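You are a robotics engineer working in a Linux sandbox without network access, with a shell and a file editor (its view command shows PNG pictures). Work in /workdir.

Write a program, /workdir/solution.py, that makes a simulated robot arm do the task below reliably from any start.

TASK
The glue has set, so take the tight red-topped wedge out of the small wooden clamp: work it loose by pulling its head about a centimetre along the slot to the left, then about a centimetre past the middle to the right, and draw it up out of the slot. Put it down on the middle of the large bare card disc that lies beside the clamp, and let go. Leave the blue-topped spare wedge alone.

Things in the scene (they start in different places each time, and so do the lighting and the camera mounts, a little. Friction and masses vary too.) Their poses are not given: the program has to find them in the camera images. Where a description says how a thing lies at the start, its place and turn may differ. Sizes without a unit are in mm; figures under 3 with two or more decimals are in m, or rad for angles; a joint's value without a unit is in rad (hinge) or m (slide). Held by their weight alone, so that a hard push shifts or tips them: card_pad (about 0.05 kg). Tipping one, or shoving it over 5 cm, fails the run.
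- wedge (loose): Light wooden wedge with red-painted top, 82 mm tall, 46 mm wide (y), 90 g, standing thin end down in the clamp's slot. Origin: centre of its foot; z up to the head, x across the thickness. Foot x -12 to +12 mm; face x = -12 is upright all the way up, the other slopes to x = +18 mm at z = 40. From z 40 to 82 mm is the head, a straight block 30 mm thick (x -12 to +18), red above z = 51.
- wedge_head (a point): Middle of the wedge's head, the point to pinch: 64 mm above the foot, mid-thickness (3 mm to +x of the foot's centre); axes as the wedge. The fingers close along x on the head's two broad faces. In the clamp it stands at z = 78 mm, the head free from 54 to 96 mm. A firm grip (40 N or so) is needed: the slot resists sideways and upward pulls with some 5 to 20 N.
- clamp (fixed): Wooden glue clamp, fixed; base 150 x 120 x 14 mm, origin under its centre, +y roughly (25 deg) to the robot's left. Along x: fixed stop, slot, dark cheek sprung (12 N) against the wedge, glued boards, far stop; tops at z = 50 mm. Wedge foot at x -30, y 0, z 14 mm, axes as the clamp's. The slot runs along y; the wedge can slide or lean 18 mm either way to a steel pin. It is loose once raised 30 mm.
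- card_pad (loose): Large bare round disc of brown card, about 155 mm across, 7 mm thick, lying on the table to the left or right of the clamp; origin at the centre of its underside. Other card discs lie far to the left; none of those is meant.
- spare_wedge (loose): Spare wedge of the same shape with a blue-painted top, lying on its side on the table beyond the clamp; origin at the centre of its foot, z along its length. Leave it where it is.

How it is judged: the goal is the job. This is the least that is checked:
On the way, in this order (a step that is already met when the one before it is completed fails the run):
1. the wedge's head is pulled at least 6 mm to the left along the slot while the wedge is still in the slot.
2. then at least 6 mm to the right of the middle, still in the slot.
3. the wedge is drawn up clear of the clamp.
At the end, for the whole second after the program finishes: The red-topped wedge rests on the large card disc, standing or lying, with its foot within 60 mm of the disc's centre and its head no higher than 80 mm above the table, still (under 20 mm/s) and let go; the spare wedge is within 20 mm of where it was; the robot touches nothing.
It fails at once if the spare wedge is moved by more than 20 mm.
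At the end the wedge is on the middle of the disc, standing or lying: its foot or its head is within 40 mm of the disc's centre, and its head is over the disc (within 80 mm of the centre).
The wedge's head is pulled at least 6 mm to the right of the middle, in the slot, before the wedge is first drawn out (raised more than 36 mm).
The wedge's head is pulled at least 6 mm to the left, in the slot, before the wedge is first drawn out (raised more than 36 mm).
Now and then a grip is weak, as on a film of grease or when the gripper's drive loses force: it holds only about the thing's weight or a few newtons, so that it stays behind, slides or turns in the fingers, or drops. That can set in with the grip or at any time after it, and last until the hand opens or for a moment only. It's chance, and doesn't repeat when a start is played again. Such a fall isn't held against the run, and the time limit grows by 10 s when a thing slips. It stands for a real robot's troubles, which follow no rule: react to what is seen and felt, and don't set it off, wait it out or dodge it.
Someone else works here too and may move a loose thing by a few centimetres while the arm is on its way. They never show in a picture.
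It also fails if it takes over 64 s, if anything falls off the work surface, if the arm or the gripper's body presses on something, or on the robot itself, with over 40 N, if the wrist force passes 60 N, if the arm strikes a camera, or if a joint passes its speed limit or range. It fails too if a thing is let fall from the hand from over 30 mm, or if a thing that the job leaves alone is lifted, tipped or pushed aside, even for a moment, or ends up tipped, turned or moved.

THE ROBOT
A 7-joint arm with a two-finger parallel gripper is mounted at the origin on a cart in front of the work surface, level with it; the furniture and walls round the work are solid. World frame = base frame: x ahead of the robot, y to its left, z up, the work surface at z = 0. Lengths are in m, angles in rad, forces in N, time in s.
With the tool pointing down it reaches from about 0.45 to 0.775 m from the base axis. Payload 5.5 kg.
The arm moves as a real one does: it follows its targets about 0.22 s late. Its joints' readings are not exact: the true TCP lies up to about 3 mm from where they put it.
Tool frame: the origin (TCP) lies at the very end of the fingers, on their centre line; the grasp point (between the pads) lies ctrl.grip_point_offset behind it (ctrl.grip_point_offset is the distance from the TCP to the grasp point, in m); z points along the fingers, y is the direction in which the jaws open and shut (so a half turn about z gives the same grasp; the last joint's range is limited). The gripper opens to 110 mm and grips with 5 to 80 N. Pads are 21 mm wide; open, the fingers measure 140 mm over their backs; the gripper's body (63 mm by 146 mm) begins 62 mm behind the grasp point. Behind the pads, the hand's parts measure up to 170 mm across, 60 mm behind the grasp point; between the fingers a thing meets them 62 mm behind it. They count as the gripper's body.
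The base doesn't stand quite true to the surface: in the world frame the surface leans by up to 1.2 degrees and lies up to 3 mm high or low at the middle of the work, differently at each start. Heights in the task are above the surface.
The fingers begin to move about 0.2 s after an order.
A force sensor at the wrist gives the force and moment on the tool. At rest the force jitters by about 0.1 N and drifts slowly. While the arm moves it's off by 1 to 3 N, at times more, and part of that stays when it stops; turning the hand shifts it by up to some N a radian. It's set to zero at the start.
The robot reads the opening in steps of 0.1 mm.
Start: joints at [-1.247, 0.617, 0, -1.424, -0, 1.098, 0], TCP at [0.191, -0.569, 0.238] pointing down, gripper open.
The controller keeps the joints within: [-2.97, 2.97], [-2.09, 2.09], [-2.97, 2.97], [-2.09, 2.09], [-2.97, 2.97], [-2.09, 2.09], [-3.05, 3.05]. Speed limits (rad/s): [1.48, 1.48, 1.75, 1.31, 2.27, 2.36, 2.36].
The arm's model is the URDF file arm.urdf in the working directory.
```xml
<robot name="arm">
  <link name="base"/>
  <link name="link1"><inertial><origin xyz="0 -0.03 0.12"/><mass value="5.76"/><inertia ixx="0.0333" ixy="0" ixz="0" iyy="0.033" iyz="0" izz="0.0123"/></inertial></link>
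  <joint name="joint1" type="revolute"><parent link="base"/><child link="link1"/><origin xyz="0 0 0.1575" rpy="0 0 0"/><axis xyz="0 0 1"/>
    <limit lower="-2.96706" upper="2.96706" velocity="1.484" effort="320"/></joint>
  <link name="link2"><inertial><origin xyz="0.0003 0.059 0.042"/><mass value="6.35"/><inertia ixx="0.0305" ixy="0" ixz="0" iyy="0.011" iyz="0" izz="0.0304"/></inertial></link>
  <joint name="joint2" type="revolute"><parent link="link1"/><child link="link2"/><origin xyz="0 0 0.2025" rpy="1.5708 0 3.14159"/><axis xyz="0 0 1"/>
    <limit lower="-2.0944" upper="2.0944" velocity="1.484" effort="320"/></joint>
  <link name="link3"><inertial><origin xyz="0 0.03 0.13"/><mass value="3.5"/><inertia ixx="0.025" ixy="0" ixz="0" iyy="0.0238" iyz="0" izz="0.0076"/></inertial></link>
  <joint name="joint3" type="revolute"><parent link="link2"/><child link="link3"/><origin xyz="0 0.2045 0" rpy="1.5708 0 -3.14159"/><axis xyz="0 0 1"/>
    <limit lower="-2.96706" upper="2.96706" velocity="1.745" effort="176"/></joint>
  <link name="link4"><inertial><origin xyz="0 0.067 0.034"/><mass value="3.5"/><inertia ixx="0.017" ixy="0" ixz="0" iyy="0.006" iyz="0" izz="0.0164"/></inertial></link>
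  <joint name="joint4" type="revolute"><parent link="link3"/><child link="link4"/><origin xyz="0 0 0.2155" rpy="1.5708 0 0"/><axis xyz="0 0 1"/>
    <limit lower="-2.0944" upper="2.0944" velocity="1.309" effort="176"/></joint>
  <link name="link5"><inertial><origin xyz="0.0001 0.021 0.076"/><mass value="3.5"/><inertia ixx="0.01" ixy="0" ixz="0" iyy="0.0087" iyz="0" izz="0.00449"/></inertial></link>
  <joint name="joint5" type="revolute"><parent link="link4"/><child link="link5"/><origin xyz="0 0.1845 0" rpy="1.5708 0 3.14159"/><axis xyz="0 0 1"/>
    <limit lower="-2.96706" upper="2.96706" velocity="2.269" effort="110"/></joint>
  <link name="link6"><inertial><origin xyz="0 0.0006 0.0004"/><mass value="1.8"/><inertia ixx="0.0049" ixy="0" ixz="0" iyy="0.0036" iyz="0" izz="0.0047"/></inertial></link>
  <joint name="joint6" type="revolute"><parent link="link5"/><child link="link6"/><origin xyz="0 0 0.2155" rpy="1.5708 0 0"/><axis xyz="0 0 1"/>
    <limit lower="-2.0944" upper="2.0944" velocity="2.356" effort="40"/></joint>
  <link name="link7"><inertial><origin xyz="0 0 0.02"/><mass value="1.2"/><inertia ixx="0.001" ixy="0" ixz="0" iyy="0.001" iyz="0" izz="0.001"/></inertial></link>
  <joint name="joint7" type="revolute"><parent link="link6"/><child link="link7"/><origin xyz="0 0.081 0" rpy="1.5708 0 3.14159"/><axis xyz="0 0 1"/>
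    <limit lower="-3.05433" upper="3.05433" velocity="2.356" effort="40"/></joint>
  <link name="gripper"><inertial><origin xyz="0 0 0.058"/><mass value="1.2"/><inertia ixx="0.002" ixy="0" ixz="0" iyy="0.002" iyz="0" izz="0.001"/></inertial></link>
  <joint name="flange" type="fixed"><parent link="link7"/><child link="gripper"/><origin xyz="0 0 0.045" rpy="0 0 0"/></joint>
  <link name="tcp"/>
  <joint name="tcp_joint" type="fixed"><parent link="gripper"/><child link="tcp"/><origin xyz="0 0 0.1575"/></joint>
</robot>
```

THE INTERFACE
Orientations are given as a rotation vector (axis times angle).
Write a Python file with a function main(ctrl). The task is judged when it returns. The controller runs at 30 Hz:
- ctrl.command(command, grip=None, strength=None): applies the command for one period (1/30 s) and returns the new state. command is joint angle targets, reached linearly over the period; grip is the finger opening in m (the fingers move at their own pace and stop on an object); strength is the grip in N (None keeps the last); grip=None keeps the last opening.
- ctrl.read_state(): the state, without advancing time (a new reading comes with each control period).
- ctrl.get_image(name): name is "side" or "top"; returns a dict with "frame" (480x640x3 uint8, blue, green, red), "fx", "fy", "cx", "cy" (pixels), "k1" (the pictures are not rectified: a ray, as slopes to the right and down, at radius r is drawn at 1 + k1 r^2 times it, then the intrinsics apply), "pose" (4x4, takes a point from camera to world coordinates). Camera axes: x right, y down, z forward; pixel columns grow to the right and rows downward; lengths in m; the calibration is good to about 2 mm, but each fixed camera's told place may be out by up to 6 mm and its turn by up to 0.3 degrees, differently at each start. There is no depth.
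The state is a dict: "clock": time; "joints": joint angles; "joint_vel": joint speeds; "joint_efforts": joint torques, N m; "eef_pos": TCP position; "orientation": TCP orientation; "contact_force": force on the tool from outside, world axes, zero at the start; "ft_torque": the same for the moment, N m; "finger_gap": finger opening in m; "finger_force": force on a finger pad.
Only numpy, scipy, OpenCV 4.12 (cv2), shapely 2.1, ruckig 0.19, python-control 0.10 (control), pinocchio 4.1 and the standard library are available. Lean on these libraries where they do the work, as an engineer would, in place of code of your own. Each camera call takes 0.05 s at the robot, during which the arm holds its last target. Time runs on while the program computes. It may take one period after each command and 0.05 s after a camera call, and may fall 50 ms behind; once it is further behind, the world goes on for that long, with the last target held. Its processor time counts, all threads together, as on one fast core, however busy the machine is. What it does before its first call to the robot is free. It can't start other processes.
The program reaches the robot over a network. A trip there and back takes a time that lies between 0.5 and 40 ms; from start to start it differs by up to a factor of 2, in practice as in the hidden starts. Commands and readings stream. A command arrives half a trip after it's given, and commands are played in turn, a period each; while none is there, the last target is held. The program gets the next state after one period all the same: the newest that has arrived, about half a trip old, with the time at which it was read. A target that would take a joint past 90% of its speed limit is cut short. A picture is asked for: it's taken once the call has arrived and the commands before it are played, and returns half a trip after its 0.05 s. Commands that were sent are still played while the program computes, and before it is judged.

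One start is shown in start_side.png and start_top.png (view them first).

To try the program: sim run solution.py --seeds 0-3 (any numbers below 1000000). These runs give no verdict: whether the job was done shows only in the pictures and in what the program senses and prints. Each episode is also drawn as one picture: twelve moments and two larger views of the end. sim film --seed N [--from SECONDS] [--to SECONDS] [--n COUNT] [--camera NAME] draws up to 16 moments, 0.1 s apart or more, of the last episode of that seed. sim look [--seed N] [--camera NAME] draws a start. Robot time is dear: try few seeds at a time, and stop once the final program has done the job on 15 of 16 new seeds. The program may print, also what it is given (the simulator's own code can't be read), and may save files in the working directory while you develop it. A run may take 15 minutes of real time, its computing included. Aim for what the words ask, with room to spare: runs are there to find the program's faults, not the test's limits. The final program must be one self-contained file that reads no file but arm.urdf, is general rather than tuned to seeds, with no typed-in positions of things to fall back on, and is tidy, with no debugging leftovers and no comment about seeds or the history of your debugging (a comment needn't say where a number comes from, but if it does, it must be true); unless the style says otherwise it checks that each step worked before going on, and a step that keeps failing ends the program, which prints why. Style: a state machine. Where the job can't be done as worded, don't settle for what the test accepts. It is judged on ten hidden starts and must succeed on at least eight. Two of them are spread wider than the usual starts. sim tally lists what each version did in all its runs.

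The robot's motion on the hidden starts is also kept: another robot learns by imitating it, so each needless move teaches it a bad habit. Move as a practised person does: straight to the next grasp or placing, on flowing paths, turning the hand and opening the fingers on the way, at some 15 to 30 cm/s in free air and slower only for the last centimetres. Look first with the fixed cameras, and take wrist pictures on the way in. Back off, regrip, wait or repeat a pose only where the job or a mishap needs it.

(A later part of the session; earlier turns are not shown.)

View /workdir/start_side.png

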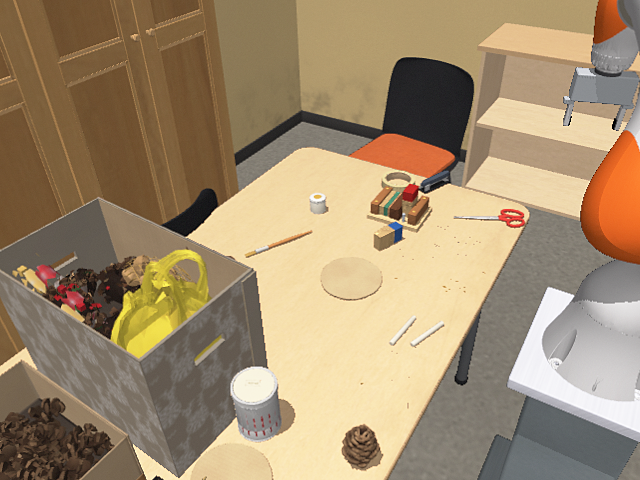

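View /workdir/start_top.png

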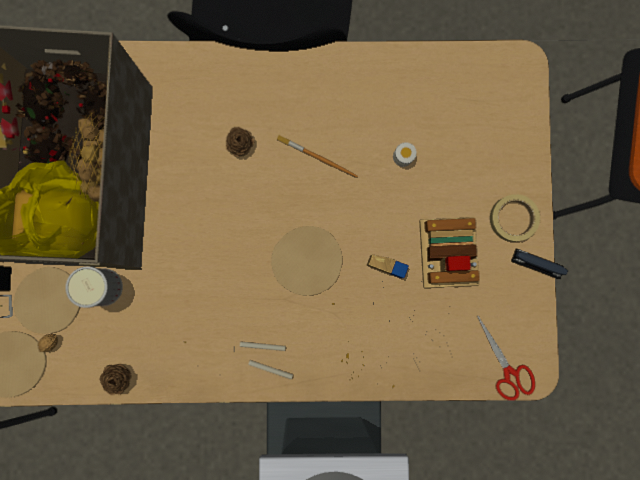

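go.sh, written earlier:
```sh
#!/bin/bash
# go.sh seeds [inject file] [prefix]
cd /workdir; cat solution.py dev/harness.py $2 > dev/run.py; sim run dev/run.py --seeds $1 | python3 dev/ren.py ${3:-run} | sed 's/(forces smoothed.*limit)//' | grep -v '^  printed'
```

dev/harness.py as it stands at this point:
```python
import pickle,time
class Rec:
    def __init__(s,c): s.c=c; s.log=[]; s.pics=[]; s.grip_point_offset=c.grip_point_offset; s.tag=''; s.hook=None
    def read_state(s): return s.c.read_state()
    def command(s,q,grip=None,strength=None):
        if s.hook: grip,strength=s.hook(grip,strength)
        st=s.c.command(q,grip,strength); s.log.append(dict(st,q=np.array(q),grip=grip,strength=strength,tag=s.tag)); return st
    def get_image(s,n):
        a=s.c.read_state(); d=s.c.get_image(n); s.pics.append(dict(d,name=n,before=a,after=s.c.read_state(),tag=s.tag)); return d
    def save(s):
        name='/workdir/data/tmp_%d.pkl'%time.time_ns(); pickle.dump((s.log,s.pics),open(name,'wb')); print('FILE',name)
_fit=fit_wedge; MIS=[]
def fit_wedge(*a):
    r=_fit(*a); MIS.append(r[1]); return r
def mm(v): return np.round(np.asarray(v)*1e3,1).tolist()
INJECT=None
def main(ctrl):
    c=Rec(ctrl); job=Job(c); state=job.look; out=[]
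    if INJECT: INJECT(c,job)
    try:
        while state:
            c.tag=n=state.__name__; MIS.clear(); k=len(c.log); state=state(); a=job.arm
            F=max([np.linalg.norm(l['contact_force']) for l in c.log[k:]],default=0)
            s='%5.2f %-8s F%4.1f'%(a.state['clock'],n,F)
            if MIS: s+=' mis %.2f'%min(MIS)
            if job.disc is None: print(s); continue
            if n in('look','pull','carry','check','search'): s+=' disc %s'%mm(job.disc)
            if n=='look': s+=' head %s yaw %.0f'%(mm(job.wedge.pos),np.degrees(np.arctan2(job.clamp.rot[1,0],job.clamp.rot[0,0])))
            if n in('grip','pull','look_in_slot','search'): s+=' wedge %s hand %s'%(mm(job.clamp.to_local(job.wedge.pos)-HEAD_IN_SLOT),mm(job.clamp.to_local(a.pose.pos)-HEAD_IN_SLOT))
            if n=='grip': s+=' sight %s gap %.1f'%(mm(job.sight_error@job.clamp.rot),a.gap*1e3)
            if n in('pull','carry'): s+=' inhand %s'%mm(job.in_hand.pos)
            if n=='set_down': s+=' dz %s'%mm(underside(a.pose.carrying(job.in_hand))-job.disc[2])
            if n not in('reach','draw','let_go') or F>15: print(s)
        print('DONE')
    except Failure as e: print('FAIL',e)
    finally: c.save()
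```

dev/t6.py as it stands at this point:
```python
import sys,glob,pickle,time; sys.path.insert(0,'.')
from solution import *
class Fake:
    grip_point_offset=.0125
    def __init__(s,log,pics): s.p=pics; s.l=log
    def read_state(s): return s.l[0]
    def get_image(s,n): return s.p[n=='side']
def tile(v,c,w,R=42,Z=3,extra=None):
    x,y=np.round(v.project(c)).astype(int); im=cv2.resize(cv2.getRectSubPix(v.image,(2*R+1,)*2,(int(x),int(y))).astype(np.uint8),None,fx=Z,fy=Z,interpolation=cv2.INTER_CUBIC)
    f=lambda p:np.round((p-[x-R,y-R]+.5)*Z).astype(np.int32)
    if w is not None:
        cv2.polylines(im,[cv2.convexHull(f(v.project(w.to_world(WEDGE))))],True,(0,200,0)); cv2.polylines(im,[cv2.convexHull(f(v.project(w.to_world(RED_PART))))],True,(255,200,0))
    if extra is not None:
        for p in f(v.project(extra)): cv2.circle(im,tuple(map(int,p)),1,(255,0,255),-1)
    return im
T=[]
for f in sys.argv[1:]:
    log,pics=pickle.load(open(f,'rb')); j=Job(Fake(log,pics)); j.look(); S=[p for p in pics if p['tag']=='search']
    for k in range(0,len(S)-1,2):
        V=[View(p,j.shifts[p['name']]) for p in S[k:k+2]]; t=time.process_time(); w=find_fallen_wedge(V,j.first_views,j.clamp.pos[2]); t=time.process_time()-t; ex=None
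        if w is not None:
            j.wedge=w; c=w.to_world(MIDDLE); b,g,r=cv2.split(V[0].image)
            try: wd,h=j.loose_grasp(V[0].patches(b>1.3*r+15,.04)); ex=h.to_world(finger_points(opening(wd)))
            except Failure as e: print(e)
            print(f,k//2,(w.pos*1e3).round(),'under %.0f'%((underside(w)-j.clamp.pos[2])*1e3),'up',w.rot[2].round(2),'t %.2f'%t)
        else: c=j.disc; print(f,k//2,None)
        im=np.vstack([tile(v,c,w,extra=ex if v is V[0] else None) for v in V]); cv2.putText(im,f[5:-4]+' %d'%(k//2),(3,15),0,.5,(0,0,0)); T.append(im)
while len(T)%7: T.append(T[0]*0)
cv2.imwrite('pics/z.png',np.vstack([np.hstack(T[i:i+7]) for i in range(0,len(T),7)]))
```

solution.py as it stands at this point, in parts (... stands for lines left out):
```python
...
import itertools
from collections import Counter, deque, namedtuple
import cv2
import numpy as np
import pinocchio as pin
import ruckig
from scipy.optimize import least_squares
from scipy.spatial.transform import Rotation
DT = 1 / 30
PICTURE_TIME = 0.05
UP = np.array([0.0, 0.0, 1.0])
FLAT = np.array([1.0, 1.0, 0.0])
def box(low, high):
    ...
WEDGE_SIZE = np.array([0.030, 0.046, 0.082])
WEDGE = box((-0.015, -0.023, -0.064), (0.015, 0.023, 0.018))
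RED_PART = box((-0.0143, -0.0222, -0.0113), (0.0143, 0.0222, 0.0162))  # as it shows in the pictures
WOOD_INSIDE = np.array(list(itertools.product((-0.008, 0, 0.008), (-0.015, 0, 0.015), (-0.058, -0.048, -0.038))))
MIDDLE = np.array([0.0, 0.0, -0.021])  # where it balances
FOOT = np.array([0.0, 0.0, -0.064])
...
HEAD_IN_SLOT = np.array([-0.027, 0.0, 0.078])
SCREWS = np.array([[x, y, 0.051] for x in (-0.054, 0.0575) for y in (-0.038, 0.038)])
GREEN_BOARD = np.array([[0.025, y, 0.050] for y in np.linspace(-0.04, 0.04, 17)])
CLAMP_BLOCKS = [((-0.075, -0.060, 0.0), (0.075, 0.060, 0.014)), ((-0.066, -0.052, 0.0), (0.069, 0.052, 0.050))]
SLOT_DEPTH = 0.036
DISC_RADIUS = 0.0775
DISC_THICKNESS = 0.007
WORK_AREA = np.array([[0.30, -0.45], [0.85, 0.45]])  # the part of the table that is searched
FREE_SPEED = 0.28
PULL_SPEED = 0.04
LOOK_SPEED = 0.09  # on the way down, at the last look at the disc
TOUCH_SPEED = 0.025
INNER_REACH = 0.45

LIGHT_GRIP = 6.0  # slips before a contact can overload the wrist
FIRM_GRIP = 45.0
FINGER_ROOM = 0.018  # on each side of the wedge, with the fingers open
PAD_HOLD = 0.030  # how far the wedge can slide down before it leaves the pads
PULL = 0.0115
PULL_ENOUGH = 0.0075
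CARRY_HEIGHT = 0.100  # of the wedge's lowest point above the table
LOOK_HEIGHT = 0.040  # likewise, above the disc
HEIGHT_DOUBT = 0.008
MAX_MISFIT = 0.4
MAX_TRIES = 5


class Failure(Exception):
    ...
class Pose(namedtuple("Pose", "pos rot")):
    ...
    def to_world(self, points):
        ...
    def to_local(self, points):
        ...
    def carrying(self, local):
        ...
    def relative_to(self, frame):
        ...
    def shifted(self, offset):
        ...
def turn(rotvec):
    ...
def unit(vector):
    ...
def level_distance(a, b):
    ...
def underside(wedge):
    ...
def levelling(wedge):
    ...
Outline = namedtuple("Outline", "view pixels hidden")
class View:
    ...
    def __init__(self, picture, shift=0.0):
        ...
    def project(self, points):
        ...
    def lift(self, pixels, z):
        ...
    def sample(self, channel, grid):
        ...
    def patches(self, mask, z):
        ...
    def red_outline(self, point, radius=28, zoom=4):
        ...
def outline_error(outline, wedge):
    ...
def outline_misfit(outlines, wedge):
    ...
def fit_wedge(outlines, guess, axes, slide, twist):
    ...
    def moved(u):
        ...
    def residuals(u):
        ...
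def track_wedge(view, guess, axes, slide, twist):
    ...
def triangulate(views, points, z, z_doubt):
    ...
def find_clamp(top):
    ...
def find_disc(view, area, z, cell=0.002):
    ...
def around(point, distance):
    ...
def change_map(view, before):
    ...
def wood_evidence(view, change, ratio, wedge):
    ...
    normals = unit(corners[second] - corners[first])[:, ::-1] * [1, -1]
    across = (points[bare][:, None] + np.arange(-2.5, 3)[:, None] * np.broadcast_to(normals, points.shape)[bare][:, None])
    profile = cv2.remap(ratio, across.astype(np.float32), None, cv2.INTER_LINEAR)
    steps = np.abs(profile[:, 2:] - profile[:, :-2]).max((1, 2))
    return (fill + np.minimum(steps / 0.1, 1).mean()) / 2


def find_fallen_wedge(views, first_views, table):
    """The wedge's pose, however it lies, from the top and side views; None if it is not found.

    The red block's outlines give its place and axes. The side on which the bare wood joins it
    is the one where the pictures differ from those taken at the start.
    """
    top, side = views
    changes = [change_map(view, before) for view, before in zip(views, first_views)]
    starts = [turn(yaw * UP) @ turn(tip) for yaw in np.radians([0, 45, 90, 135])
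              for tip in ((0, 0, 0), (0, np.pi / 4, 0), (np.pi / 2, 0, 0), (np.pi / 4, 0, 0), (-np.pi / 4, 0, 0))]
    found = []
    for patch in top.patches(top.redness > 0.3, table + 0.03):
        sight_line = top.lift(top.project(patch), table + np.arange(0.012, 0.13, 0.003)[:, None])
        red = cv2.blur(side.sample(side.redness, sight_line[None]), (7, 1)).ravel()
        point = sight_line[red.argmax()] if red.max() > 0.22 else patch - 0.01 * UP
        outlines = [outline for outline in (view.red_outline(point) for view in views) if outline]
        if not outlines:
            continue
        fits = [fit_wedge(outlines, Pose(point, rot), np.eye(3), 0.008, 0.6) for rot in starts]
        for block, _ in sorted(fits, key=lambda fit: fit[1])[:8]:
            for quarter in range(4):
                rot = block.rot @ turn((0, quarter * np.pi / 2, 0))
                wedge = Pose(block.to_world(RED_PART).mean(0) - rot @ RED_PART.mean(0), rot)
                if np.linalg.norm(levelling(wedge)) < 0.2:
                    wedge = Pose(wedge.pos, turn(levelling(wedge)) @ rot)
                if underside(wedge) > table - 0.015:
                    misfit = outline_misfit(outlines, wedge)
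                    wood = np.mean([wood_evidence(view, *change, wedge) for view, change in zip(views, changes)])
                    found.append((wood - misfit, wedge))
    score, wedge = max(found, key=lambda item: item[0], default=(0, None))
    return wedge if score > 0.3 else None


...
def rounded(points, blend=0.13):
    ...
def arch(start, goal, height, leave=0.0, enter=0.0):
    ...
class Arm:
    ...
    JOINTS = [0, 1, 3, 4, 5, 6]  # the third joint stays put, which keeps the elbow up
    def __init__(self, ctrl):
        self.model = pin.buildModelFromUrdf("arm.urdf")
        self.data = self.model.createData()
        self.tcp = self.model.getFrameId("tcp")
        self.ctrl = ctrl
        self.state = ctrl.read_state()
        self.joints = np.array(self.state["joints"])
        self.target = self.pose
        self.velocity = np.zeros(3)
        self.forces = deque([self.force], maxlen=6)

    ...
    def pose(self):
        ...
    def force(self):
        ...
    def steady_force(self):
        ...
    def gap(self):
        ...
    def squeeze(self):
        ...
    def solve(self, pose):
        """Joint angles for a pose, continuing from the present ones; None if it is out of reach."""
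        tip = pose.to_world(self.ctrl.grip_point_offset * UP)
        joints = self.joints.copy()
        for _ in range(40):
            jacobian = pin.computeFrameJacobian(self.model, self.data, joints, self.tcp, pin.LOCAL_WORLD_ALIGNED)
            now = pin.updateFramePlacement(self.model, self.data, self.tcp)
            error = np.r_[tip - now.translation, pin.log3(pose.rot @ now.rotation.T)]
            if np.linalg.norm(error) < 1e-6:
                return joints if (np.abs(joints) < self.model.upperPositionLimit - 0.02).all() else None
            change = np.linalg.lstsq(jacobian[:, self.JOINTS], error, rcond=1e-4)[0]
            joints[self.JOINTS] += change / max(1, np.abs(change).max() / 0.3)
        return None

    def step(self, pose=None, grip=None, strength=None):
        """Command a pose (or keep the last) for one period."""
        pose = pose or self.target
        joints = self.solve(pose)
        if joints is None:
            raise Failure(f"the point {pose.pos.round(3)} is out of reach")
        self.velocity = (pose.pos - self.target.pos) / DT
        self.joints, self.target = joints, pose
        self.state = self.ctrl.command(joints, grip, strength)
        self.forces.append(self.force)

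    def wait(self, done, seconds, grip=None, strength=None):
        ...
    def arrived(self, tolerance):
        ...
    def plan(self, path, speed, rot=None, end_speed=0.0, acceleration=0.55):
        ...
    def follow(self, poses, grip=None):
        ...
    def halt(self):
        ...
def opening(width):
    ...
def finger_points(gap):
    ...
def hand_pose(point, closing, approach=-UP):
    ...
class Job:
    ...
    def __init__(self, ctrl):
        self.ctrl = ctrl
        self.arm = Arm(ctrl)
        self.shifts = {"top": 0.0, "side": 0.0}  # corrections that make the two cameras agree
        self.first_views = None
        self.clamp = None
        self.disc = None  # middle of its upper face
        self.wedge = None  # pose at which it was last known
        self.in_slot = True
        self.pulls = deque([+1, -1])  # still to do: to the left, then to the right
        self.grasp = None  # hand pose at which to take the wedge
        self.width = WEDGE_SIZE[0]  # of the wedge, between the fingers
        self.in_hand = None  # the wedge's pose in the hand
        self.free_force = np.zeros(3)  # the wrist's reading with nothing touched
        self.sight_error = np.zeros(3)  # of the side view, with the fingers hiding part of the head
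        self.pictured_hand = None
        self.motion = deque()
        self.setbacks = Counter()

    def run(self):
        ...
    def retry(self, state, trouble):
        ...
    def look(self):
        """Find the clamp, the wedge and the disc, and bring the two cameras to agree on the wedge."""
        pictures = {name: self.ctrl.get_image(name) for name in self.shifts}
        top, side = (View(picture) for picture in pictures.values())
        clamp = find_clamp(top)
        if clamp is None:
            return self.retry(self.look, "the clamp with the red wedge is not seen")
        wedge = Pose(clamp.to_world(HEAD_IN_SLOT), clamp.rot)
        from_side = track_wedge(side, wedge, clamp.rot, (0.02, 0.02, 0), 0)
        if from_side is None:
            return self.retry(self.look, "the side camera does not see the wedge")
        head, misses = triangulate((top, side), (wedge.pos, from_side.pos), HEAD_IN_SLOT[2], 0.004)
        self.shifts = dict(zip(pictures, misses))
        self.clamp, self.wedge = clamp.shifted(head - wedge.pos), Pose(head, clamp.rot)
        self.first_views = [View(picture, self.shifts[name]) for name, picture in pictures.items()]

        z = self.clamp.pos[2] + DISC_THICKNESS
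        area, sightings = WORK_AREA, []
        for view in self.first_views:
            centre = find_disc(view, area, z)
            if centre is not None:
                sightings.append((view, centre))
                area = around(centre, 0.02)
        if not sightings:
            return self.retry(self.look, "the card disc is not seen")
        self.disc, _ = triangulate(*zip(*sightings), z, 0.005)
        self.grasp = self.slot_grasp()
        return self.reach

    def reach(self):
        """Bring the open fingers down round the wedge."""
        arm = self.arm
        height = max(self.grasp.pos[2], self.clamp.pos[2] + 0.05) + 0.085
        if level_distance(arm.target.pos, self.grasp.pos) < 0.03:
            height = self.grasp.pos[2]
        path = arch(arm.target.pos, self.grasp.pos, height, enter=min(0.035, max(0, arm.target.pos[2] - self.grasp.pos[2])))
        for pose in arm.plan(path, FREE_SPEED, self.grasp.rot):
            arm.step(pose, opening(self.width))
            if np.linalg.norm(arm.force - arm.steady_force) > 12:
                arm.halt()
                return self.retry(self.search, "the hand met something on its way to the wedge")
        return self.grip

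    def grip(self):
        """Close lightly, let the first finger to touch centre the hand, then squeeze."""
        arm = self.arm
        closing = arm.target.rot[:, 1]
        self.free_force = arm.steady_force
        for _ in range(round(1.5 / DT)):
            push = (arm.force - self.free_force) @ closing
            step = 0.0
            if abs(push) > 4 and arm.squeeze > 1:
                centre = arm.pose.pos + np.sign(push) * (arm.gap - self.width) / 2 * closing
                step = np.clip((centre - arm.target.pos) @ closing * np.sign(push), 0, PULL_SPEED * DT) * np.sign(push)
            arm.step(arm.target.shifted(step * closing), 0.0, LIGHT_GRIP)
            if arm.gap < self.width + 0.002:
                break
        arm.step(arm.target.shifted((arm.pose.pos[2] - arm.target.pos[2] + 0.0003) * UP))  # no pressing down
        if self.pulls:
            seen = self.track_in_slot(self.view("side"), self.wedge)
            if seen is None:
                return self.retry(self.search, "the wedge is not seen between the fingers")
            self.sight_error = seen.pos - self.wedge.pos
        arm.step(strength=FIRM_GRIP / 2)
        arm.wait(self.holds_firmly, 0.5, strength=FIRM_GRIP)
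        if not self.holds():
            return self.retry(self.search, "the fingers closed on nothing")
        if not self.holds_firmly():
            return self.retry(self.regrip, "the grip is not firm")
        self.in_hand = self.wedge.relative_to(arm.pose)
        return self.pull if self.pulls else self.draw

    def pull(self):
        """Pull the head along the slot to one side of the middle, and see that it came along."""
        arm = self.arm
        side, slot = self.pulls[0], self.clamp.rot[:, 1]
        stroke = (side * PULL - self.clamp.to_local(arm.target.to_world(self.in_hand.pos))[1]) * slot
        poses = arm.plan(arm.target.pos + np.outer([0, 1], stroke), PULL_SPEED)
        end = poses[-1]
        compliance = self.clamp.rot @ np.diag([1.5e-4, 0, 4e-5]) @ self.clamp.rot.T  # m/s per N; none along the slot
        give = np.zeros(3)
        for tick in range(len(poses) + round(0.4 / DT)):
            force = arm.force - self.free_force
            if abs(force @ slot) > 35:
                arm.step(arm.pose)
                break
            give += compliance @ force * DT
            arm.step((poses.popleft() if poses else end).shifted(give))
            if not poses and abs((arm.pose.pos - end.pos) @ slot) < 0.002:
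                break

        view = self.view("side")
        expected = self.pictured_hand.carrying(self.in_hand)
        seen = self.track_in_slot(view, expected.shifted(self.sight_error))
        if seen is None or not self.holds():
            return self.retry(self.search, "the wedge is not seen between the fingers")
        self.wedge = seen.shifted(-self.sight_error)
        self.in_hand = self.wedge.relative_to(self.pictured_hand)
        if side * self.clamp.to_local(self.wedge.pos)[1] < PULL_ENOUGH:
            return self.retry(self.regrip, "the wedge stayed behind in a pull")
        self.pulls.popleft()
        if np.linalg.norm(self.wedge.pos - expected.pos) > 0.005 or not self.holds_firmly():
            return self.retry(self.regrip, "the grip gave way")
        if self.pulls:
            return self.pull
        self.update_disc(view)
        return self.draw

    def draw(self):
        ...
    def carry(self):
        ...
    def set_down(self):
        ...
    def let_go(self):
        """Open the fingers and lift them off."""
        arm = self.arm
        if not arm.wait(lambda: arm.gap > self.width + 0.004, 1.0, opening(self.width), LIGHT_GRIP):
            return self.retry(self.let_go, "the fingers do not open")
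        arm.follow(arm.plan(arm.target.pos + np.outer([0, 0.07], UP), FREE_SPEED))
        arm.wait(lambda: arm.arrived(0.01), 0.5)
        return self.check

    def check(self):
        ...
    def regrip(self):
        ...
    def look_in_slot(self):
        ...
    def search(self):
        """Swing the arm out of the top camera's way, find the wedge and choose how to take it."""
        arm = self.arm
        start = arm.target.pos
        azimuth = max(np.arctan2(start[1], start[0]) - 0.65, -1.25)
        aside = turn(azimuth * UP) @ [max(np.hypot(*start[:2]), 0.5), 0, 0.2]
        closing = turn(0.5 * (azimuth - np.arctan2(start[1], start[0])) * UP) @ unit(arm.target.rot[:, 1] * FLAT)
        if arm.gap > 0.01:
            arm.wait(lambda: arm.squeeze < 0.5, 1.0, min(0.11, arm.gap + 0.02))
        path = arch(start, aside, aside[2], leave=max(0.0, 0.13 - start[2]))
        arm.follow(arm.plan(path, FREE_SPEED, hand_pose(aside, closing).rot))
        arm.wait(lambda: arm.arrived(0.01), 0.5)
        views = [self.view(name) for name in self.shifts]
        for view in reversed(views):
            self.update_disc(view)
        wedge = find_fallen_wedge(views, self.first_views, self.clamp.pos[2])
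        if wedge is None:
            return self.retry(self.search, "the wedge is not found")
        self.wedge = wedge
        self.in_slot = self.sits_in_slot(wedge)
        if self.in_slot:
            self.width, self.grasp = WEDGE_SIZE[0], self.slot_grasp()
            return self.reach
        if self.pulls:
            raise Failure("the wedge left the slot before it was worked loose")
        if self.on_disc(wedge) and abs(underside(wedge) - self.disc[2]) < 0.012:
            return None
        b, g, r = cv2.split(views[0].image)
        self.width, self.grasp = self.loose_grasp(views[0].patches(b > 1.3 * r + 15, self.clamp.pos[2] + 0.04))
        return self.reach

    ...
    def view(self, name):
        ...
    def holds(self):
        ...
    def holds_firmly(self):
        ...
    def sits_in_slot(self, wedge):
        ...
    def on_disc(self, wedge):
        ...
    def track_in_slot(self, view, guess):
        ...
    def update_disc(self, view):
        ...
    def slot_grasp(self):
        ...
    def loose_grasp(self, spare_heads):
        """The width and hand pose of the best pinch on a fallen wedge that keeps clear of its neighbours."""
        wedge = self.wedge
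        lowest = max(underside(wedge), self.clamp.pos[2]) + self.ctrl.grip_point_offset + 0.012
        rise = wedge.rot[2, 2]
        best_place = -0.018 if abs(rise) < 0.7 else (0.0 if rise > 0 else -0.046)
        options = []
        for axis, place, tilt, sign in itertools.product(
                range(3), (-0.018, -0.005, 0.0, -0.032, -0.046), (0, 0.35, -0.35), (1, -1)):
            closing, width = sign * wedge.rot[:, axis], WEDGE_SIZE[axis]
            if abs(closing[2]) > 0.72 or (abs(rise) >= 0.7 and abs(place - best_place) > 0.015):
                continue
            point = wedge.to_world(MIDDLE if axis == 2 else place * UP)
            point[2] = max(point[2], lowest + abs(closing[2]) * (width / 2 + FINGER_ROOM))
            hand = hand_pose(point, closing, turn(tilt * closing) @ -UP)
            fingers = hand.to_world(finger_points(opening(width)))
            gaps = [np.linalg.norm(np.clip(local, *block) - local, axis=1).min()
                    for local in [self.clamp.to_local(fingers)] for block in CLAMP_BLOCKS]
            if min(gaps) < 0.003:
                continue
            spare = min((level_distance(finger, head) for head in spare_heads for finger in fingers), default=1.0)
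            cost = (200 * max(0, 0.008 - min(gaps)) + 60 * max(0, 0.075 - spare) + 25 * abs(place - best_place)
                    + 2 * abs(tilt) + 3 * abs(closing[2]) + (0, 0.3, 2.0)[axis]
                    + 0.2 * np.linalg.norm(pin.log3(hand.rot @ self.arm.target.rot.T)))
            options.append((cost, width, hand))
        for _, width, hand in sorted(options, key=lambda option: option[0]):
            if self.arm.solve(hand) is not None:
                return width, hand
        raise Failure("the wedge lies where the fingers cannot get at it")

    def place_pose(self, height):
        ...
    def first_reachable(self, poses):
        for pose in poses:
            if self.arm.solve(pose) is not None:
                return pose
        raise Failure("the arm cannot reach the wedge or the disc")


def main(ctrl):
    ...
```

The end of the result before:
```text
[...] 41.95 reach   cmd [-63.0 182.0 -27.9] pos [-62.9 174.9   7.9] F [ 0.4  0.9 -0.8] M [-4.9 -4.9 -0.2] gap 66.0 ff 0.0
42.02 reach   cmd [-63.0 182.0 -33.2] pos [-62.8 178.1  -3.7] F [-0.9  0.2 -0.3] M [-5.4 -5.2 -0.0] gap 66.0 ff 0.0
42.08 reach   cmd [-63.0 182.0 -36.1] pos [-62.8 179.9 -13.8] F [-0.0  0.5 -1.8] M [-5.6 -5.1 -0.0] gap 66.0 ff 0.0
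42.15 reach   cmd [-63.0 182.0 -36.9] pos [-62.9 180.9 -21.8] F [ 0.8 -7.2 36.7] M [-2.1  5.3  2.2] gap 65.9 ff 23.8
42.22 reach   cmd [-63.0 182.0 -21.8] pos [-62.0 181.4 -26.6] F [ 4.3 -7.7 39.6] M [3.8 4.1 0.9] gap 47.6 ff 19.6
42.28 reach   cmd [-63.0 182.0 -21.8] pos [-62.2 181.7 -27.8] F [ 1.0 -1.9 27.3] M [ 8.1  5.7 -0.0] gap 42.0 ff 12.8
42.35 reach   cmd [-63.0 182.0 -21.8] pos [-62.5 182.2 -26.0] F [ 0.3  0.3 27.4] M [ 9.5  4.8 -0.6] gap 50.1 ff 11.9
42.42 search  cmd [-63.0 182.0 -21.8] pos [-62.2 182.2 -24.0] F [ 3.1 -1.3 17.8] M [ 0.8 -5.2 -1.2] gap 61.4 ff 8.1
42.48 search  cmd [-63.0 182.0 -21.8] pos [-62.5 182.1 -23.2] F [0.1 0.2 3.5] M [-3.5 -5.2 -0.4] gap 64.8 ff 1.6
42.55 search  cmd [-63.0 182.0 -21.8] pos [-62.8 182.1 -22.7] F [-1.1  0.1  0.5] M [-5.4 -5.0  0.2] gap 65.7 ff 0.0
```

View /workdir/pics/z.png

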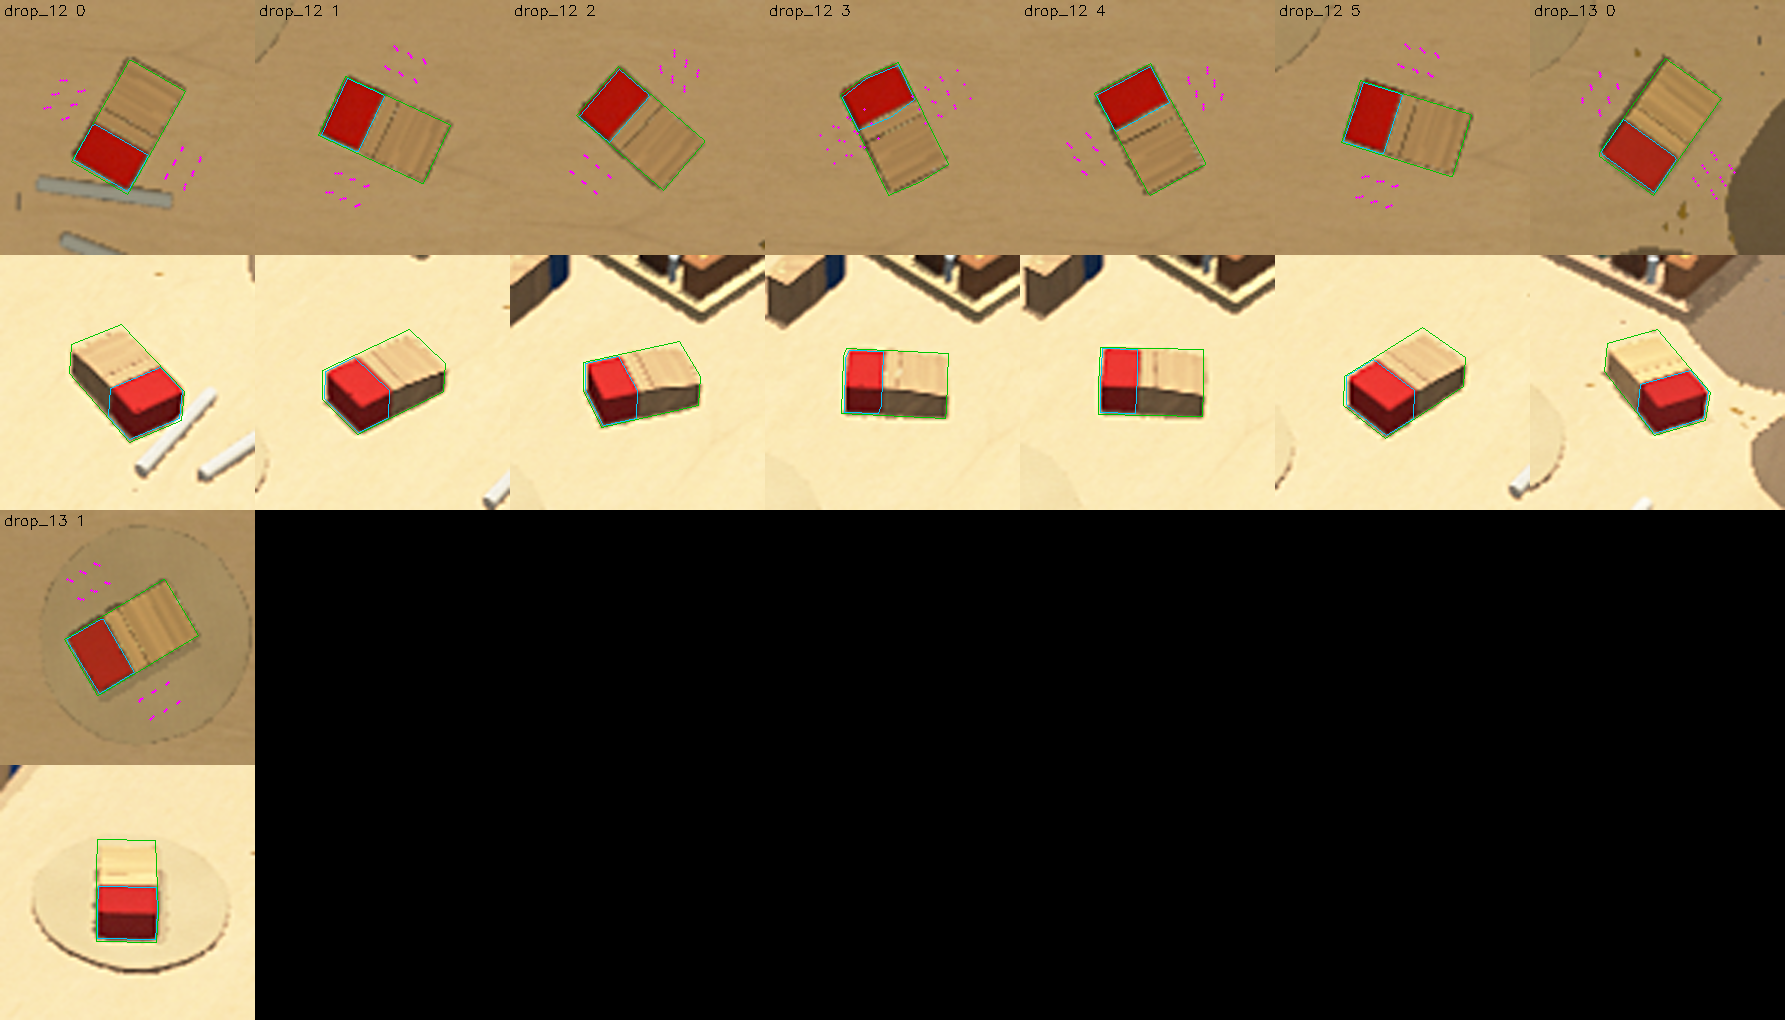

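```bash
cd /workdir; python3 - <<'E'
s=open('solution.py').read()
def rep(a,b):
    global s
    assert s.count(a)>=1,a
    s=s.replace(a,b)
def between(a,b,new):
    global s
    i=s.index(a); j=s.index(b,i); s=s[:i]+new+s[j:]
between("                if np.linalg.norm(levelling(wedge)) < 0.2:","    score, wedge = max(found",'''                flat = np.linalg.norm(levelling(wedge)) < 0.2
                if flat:
                    wedge = Pose(wedge.pos, turn(levelling(wedge)) @ rot)
                height = underside(wedge) - table
                highest = 0.06 if level_distance(wedge.pos, clamp.pos) < 0.13 else 0.012
                unlikely = 0.1 * (not flat) + 20 * abs(height - np.clip(height, -0.005, highest))
                wood = np.mean([wood_evidence(view, *change, wedge) for view, change in zip(views, changes)])
                found.append((wood - outline_misfit(outlines, wedge) - unlikely, wedge))
''')
rep("def find_fallen_wedge(views, first_views, table):","def find_fallen_wedge(views, first_views, clamp):")
rep("    top, side = views\n","    (top, side), table = views, clamp.pos[2]\n")
rep("self.first_views, self.clamp.pos[2])","self.first_views, self.clamp)")
rep('''Joint angles for a pose, continuing from the present ones; None if it is out of reach.''','''Joint angles for a pose, continuing from the present ones; None if there are none.''')
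rep("return joints if (np.abs(joints) < self.model.upperPositionLimit - 0.02).all() else None","return joints")
rep('''    def step(self, pose=None''','''    def reaches(self, pose):
        """Whether the hand can come down to this pose within the joints' ranges."""
        solutions = (self.solve(pose.shifted(height * UP)) for height in (0.0, 0.03, 0.06))
        return all(joints is not None and (np.abs(joints) < self.limits).all() for joints in solutions)

    def step(self, pose=None''')
rep("self.ctrl.command(joints, grip","self.ctrl.command(np.clip(joints, -self.limits, self.limits), grip")
rep("        self.ctrl = ctrl\n        self.state =","        self.limits = self.model.upperPositionLimit - 0.015\n        self.ctrl = ctrl\n        self.state =")
rep("self.arm.solve(hand) is not None","self.arm.reaches(hand)")
rep("self.arm.solve(pose) is not None","self.arm.reaches(pose)")
between("        from_side = track_wedge(side","        self.clamp, self.wedge =",'''        from_side = track_wedge(side, wedge, clamp.rot, (0.02, 0.02, 0), 0)
        head = wedge.pos
        if from_side:
            head, misses = triangulate((top, side), (head, from_side.pos), HEAD_IN_SLOT[2], 0.004)
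            self.shifts = dict(zip(pictures, misses))
''')
between("        height = max(self.grasp.pos[2], self.clamp","        for pose in arm.plan(path, FREE",'''        start, goal = arm.target.pos, self.grasp.pos
        height = max(goal[2], self.clamp.pos[2] + 0.05) + min(0.085, 0.035 + level_distance(start, goal))
        path = arch(start, goal, height, enter=0.035)
''')
between("            if seen is None:\n                return self.retry(self.search, \"the wedge is not seen between","        arm.step(strength=FIRM",'''            self.sight_error = seen.pos - self.wedge.pos if seen else None
''')
rep("arm.wait(self.holds_firmly, 0.5,","arm.wait(self.holds_firmly, 0.25,")
between("        give = np.zeros(3)","        self.in_hand = self.wedge.relative_to(self.pictured_hand)",'''        give, drag = np.zeros(3), 0.0
        for _ in range(len(poses) + round(0.4 / DT)):
            force = arm.force - self.free_force
            drag = -side * (arm.steady_force - self.free_force) @ slot
            if abs(force @ slot) > 30:
                arm.step(arm.pose)
                break
            give += compliance @ force * DT
            arm.step((poses.popleft() if poses else end).shifted(give))
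            if not poses and abs((arm.pose.pos - end.pos) @ slot) < 0.002:
                break

        view = self.view("side")
        expected = self.pictured_hand.carrying(self.in_hand)
        seen = None if self.sight_error is None else self.track_in_slot(view, expected.shifted(self.sight_error))
        if not self.holds() or (seen is None and drag < SLOT_DRAG):
            return self.retry(self.search, "the wedge is neither seen nor felt to follow a pull")
        self.wedge = seen.shifted(-self.sight_error) if seen else expected
''')
rep("PULL_ENOUGH = 0.0075\n","PULL_ENOUGH = 0.0075\nSLOT_DRAG = 3.5  # the least that is felt while the wedge slides in the slot\n")
between("        azimuth = max(np.arctan2","        arm.wait(lambda: arm.arrived(0.01), 0.5)\n        views",'''        azimuth = np.arctan2(start[1], start[0])
        swing = turn((max(azimuth - 0.65, -1.25) - azimuth) * UP)
        point = swing @ unit(start * FLAT) * max(np.hypot(*start[:2]), 0.5) + 0.2 * UP
        closing = unit(arm.target.rot[:, 1] * FLAT)
        aside = self.first_reachable([hand_pose(point, closing), hand_pose(point, swing @ closing)])
        if arm.squeeze > 0.5 and arm.gap > 0.01:
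            arm.wait(lambda: arm.squeeze < 0.5, 1.0, opening(arm.gap), LIGHT_GRIP)
        arm.follow(arm.plan(arch(start, point, point[2], leave=max(0.0, 0.13 - start[2])), FREE_SPEED, aside.rot))
''')
open('solution.py','w').write(s)
h=open('dev/harness.py').read()
h=h.replace("st=s.c.command(q,grip,strength); s.log","st=s.fake(s.c.command(q,grip,strength)); s.log").replace("def read_state(s): return s.c.read_state()","def read_state(s): return s.fake(s.c.read_state())\n    def fake(s,st): return st").replace("mm(job.sight_error@job.clamp.rot)","None if job.sight_error is None else mm(job.sight_error@job.clamp.rot)")
open('dev/harness.py','w').write(h)
E
sed -i 's/j.first_views,j.clamp.pos\[2\])/j.first_views,j.clamp)/' dev/t6.py; python3 dev/t6.py data/drop_12.pkl data/drop_13.pkl
cat > dev/inj_slip.py <<'E'
def INJECT(c,job):
    # grease emulation: fingers stand just off the wedge while the state says they hold it
    rng=np.random.default_rng(); kind=KINDS[int(rng.integers(len(KINDS)))]; st=dict(n=0,on=False,done=False,z0=None,k=0)
    at=int(rng.integers(*{'left':(0,6),'right':(18,30),'draw':(0,22),'edge':(20,28),'moment':(4,12)}[kind])); print('inject',kind,at)
    tag='pull' if kind in('left','right') else 'draw'
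    def hook(g,s):
        if st['done']: return g,s
        if c.tag==tag or st['n']: st['n']+=1
        if st['n']>at and not st['on']: st['on']=True
        if st['on']:
            st['k']+=1
            if g: st['on']=False; st['done']=True; return g,s
            out=job.arm.pose.pos[2]-job.grasp.pos[2]
            if (tag=='draw' and st['k']>(5 if kind=='moment' else 8) and (kind=='moment' or out>.02)): st['on']=False; st['done']=True; st['f']=6; return 0.0,s
            return .0345,s
        return g,s
    def fake(x):
        if st['on'] or st.get('f',0)>0:
            if not st['on']: st['f']-=1
            return dict(x,finger_gap=min(x['finger_gap'],.03),finger_force=45.)
        return x
    c.hook=hook; c.fake=fake
E
(cat dev/inj_slip.py; echo "KINDS=['left','right']") > dev/i1.py; (cat dev/inj_slip.py; echo "KINDS=['draw','moment']") > dev/i2.py
dev/go.sh 12,22,34 dev/i1.py slip; dev/go.sh 14,15,16,17 dev/i2.py slip
```

```text
data/drop_12.pkl 0 [415. 151.  12.] under -4 up [ 1.  0. -0.] t 0.29
data/drop_12.pkl 1 [519. 167.  14.] under -2 up [-1. -0. -0.] t 0.24
data/drop_12.pkl 2 [574. 113.  14.] under -2 up [-1. -0.  0.] t 0.23
data/drop_12.pkl 3 [595. 114.  14.] under -3 up [ 1. -0. -0.] t 0.25
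data/drop_12.pkl 4 [592. 123.  13.] under -3 up [-1.  0. -0.] t 0.22
data/drop_12.pkl 5 [513. 182.  14.] under -2 up [-1.  0. -0.] t 0.26
data/drop_13.pkl 0 [407.  -1.  17.] under 1 up [-1.  0. -0.] t 0.49
data/drop_13.pkl 1 [522. 131.  21.] under 6 up [ 1.  0. -0.] t 0.25
seed 12: ran (13.82 s, 0.09 s of it while the program computed)
  peaks : {'wrist_N': 16.43, 'joint_speed': 0.38}
    inject right 23
     0.00 look     F 0.0 mis 0.02 disc [617.8, 291.2, 4.9] head [596.5, -80.1, 79.1] yaw -13
     3.88 grip     F16.7 mis 0.01 wedge [-0.0, -0.0, 0.0] hand [-0.8, 0.0, 0.3] sight [1.2, -0.3, 0.0] gap 29.8
     4.58 pull     F12.6 mis 0.01 disc [617.8, 291.2, 4.9] wedge [-0.0, 9.9, 0.3] hand [-1.2, 10.4, 0.6] inhand [-0.1, 1.2, 0.3]
    5.5 s: the wedge stayed behind in a pull
     5.52 pull     F 7.6 mis 0.05 disc [617.8, 291.2, 4.9] wedge [-0.5, 7.4, 0.5] hand [-1.2, -10.3, 0.8] inhand [17.0, 0.7, 0.3]
     6.42 regrip   F 1.2
     6.95 grip     F 9.3 mis 0.01 wedge [-0.5, 7.4, 0.5] hand [-1.1, 7.2, 0.4] sight [1.5, 1.2, 0.0] gap 29.8
     7.85 pull     F 8.4 mis 0.01 disc [614.8, 292.2, 4.9] wedge [-0.6, -9.7, 0.8] hand [-1.3, -10.5, 0.7] inhand [0.4, 0.7, -0.2]
    10.18 carry    F 3.3 mis 0.02 disc [614.8, 292.2, 4.9] inhand [0.4, 0.7, -0.2]
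    11.32 set_down F12.1 dz -4.0
    12.52 check    F 0.0 mis 0.01 disc [614.8, 292.2, 4.9]
    DONE
seed 22: ran (15.52 s, 0.09 s of it while the program computed)
  peaks : {'wrist_N': 13.92, 'joint_speed': 0.41}
    inject right 28
     0.00 look     F 0.0 mis 0.21 disc [521.4, 223.4, 5.4] head [501.4, -39.2, 77.4] yaw 6
     3.82 grip     F15.7 mis 0.04 wedge [0.0, -0.0, -0.0] hand [-0.5, -0.0, 0.4] sight [0.2, -1.1, 0.0] gap 29.8
     4.52 pull     F 6.6 mis 0.04 disc [521.4, 223.4, 5.4] wedge [-0.3, 10.4, 0.3] hand [-0.6, 10.4, 0.7] inhand [0.4, 0.3, 0.4]
    5.5 s: the wedge stayed behind in a pull
     5.48 pull     F 6.2 mis 0.02 disc [521.4, 223.4, 5.4] wedge [-0.9, 4.3, 0.5] hand [-0.5, -10.8, 0.9] inhand [14.5, -0.5, 0.4]
     6.35 regrip   F 1.0
     6.88 grip     F 4.1 mis 0.02 wedge [-0.9, 4.3, 0.5] hand [-0.9, 4.1, 0.6] sight [1.1, -1.7, 0.0] gap 29.8
    7.7 s: the wedge stayed behind in a pull
     7.68 pull     F 2.9 mis 0.07 disc [521.4, 223.4, 5.4] wedge [-1.7, 5.1, 0.7] hand [-0.8, -10.8, 0.8] inhand [15.4, -0.9, 0.1]
     8.55 regrip   F 4.4
     9.08 grip     F 8.6 mis 0.02 wedge [-1.7, 5.1, 0.7] hand [-1.2, 4.9, 0.9] sight [1.2, -2.3, 0.0] gap 29.8
     9.92 pull     F 9.7 mis 0.03 disc [518.4, 224.4, 5.4] wedge [-1.5, -9.3, 0.9] hand [-1.0, -10.5, 1.2] inhand [0.7, -0.5, 0.2]
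    11.85 carry    F 2.4 mis 0.03 disc [517.4, 223.4, 5.4] inhand [0.7, -0.5, 0.2]
    13.02 set_down F11.9 dz -4.9
    14.22 check    F 0.0 mis 0.01 disc [519.4, 221.4, 5.4]
    DONE
seed 34: ran (14.43 s, 0.08 s of it while the program computed)
  peaks : {'wrist_N': 15.14, 'joint_speed': 0.42}
    inject right 26
     0.00 look     F 0.0 mis 0.26 disc [566.8, -111.8, 3.5] head [512.4, 213.2, 76.2] yaw 6
     4.66 grip     F13.2 mis 0.06 wedge [0.0, 0.0, -0.0] hand [1.0, -0.0, 0.7] sight [-1.1, 0.2, 0.0] gap 29.8
     5.37 pull     F15.8 mis 0.07 disc [566.8, -111.8, 3.5] wedge [0.4, 9.8, 0.3] hand [1.3, 10.2, 1.1] inhand [0.1, -0.9, 0.7]
    6.4 s: the wedge stayed behind in a pull
     6.38 pull     F 9.1 mis 0.08 disc [566.8, -111.8, 3.5] wedge [0.1, 5.7, 0.3] hand [1.2, -10.8, 1.0] inhand [16.0, -1.2, 0.7]
     7.24 regrip   F 1.0
     7.79 grip     F13.6 mis 0.05 wedge [0.1, 5.7, 0.3] hand [0.9, 5.5, 0.5] sight [-1.2, 0.4, 0.0] gap 29.8
     8.67 pull     F14.0 mis 0.04 disc [563.8, -108.8, 3.5] wedge [0.2, -10.1, 0.5] hand [1.1, -10.6, 0.8] inhand [0.1, -0.9, 0.3]
    10.74 carry    F 2.8 mis 0.03 disc [564.8, -109.8, 3.5] inhand [0.1, -0.9, 0.3]
    11.92 set_down F11.6 dz -4.9
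    13.12 check    F 0.0 mis 0.02 disc [564.8, -109.8, 3.5]
    DONE
seed 12 drawn, picture: /workdir/pics/film_35_12.png
seed 22 drawn, picture: /workdir/pics/film_35_22.png
seed 34 drawn, picture: /workdir/pics/film_35_34.png
3 run
seed 14: ran (14.07 s, 0.13 s of it while the program computed)
  peaks : {'wrist_N': 18.86, 'joint_speed': 0.39}
    inject moment 9
     0.00 look     F 0.0 mis 0.02 disc [501.6, 144.8, 6.6] head [465.1, -165.6, 79.1] yaw 14
     3.66 grip     F20.9 mis 0.14 wedge [-0.0, -0.0, 0.0] hand [-5.0, -0.0, 0.1] sight [0.3, 0.4, 0.0] gap 29.8
     4.37 pull     F 7.5 mis 0.11 disc [501.6, 144.8, 6.6] wedge [-0.2, 9.7, 0.3] hand [-5.3, 10.3, 0.5] inhand [-0.1, 5.0, 0.1]
     5.37 pull     F 7.8 mis 0.09 disc [500.6, 145.8, 6.6] wedge [-0.2, -9.7, 0.3] hand [-5.4, -10.2, 0.4] inhand [0.2, 5.2, 0.1]
    6.3 s: the wedge slipped out on the way up
     6.80 look_in_slot F 2.4 mis 0.00 wedge [-0.4, -9.7, 20.3] hand [18.0, 51.6, 85.3]
     8.40 grip     F10.9 wedge [-0.4, -9.7, 20.3] hand [-1.1, -9.7, 20.5] sight [0.3, 0.4, 0.0] gap 30.7
    10.47 carry    F 3.2 mis 0.10 disc [501.6, 150.8, 6.6] inhand [-0.1, 0.7, 0.2]
    11.57 set_down F13.4 dz -3.4
    12.77 check    F 0.0 mis 0.02 disc [501.6, 148.8, 6.6]
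    DONE
seed 15: ran (20.08 s, 0.59 s of it while the program computed)
  peaks : {'wrist_N': 13.82, 'joint_speed': 0.44}
    inject draw 19
     0.00 look     F 0.0 mis 0.05 disc [637.0, -223.1, 2.5] head [619.3, 155.8, 77.0] yaw -18
     4.84 grip     F14.0 mis 0.03 wedge [0.0, -0.0, 0.0] hand [3.4, -0.1, 0.7] sight [1.6, -0.3, 0.0] gap 29.8
     5.58 pull     F 7.4 mis 0.02 disc [637.0, -223.1, 2.5] wedge [0.5, 10.0, 0.2] hand [3.6, 10.3, 0.9] inhand [0.1, -3.0, 0.7]
     6.62 pull     F 6.6 mis 0.01 disc [636.0, -220.1, 2.5] wedge [0.3, -10.0, 0.4] hand [3.5, -10.5, 1.1] inhand [0.1, -3.2, 0.7]
    8.0 s: the wedge dropped on the way
     8.03 carry    F 2.7 disc [636.0, -220.1, 2.5] inhand [0.1, -3.2, 0.7]
    10.34 search   F 2.7 mis 0.02 disc [638.0, -226.1, 2.5] wedge [-64.3, -114.4, -57.2] hand [39.2, -585.9, 123.0]
    14.21 grip     F13.5 wedge [-64.3, -114.4, -57.2] hand [-64.1, -114.4, -53.1] sight [1.6, -0.3, 0.0] gap 30.5
    16.29 carry    F 3.8 mis 0.13 disc [635.0, -219.1, 2.5] inhand [0.1, 0.0, 4.1]
    17.57 set_down F10.7 dz -7.3
    18.77 check    F 0.0 mis 0.03 disc [633.0, -215.1, 2.5]
    DONE
seed 16: ran (13.01 s, 0.13 s of it while the program computed)
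  peaks : {'wrist_N': 16.33, 'joint_speed': 0.36}; upsets: ['card_pad was moved 20 mm at 8.3 s']
    inject moment 5
     0.00 look     F 0.0 mis 0.02 disc [549.1, 127.2, 7.3] head [526.3, -223.5, 80.7] yaw -6
     3.58 grip     F19.0 mis 0.03 wedge [-0.0, 0.0, -0.0] hand [-3.5, -0.1, 0.0] sight [0.9, 0.6, 0.0] gap 29.8
    4.2 s: the wedge stayed behind in a pull
     4.25 pull     F 7.0 mis 0.03 disc [549.1, 127.2, 7.3] wedge [-0.4, 4.8, 0.3] hand [-3.7, 10.4, 0.3] inhand [-5.1, 3.3, 0.0]
     4.88 regrip   F 4.5
     5.42 grip     F18.4 mis 0.02 wedge [-0.4, 4.8, 0.3] hand [-1.9, 4.9, 0.1] sight [2.6, 0.5, 0.0] gap 30.1
     5.98 pull     F 7.7 mis 0.02 disc [549.1, 127.2, 7.3] wedge [-1.3, 9.9, 0.6] hand [-2.3, 10.4, 0.5] inhand [-0.0, 1.0, -0.1]
     6.98 pull     F 6.3 mis 0.02 disc [546.1, 128.2, 7.3] wedge [-1.5, -9.9, 0.6] hand [-2.6, -10.3, 0.5] inhand [-0.1, 1.0, -0.1]
     9.24 carry    F 3.2 mis 0.06 disc [567.1, 125.2, 7.3] inhand [1.5, 2.7, 17.6]
    10.51 set_down F11.8 dz -8.3
    11.70 check    F 0.0 mis 0.02 disc [567.1, 125.2, 7.3]
    DONE
seed 17: ran (11.69 s, 0.09 s of it while the program computed)
  peaks : {'wrist_N': 13.44, 'joint_speed': 0.41}
    inject moment 6
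     0.00 look     F 0.0 mis 0.01 disc [526.8, -176.9, 8.7] head [535.3, 122.8, 81.4] yaw -5
     4.52 grip     F14.4 mis 0.05 wedge [0.0, -0.0, -0.0] hand [2.7, -0.1, 0.6] sight [0.2, 0.2, 0.0] gap 29.8
     5.22 pull     F 7.9 mis 0.06 disc [526.8, -176.9, 8.7] wedge [0.6, 9.8, 0.3] hand [3.0, 10.3, 0.9] inhand [-0.1, -2.4, 0.6]
     6.18 pull     F 5.7 mis 0.05 disc [527.8, -173.9, 8.7] wedge [0.6, -9.4, 0.4] hand [2.9, -10.2, 1.0] inhand [0.3, -2.3, 0.6]
     8.15 carry    F 3.0 mis 0.03 disc [522.8, -172.9, 8.7] inhand [0.4, -2.8, 19.1]
     9.18 set_down F10.3 dz -5.0
    10.38 check    F 0.0 mis 0.01 disc [524.8, -172.9, 8.7]
    DONE
seed 14 drawn, picture: /workdir/pics/film_39_14.png
seed 15 drawn, picture: /workdir/pics/film_39_15.png
seed 16 drawn, picture: /workdir/pics/film_39_16.png
seed 17 drawn, picture: /workdir/pics/film_39_17.png
4 run
```

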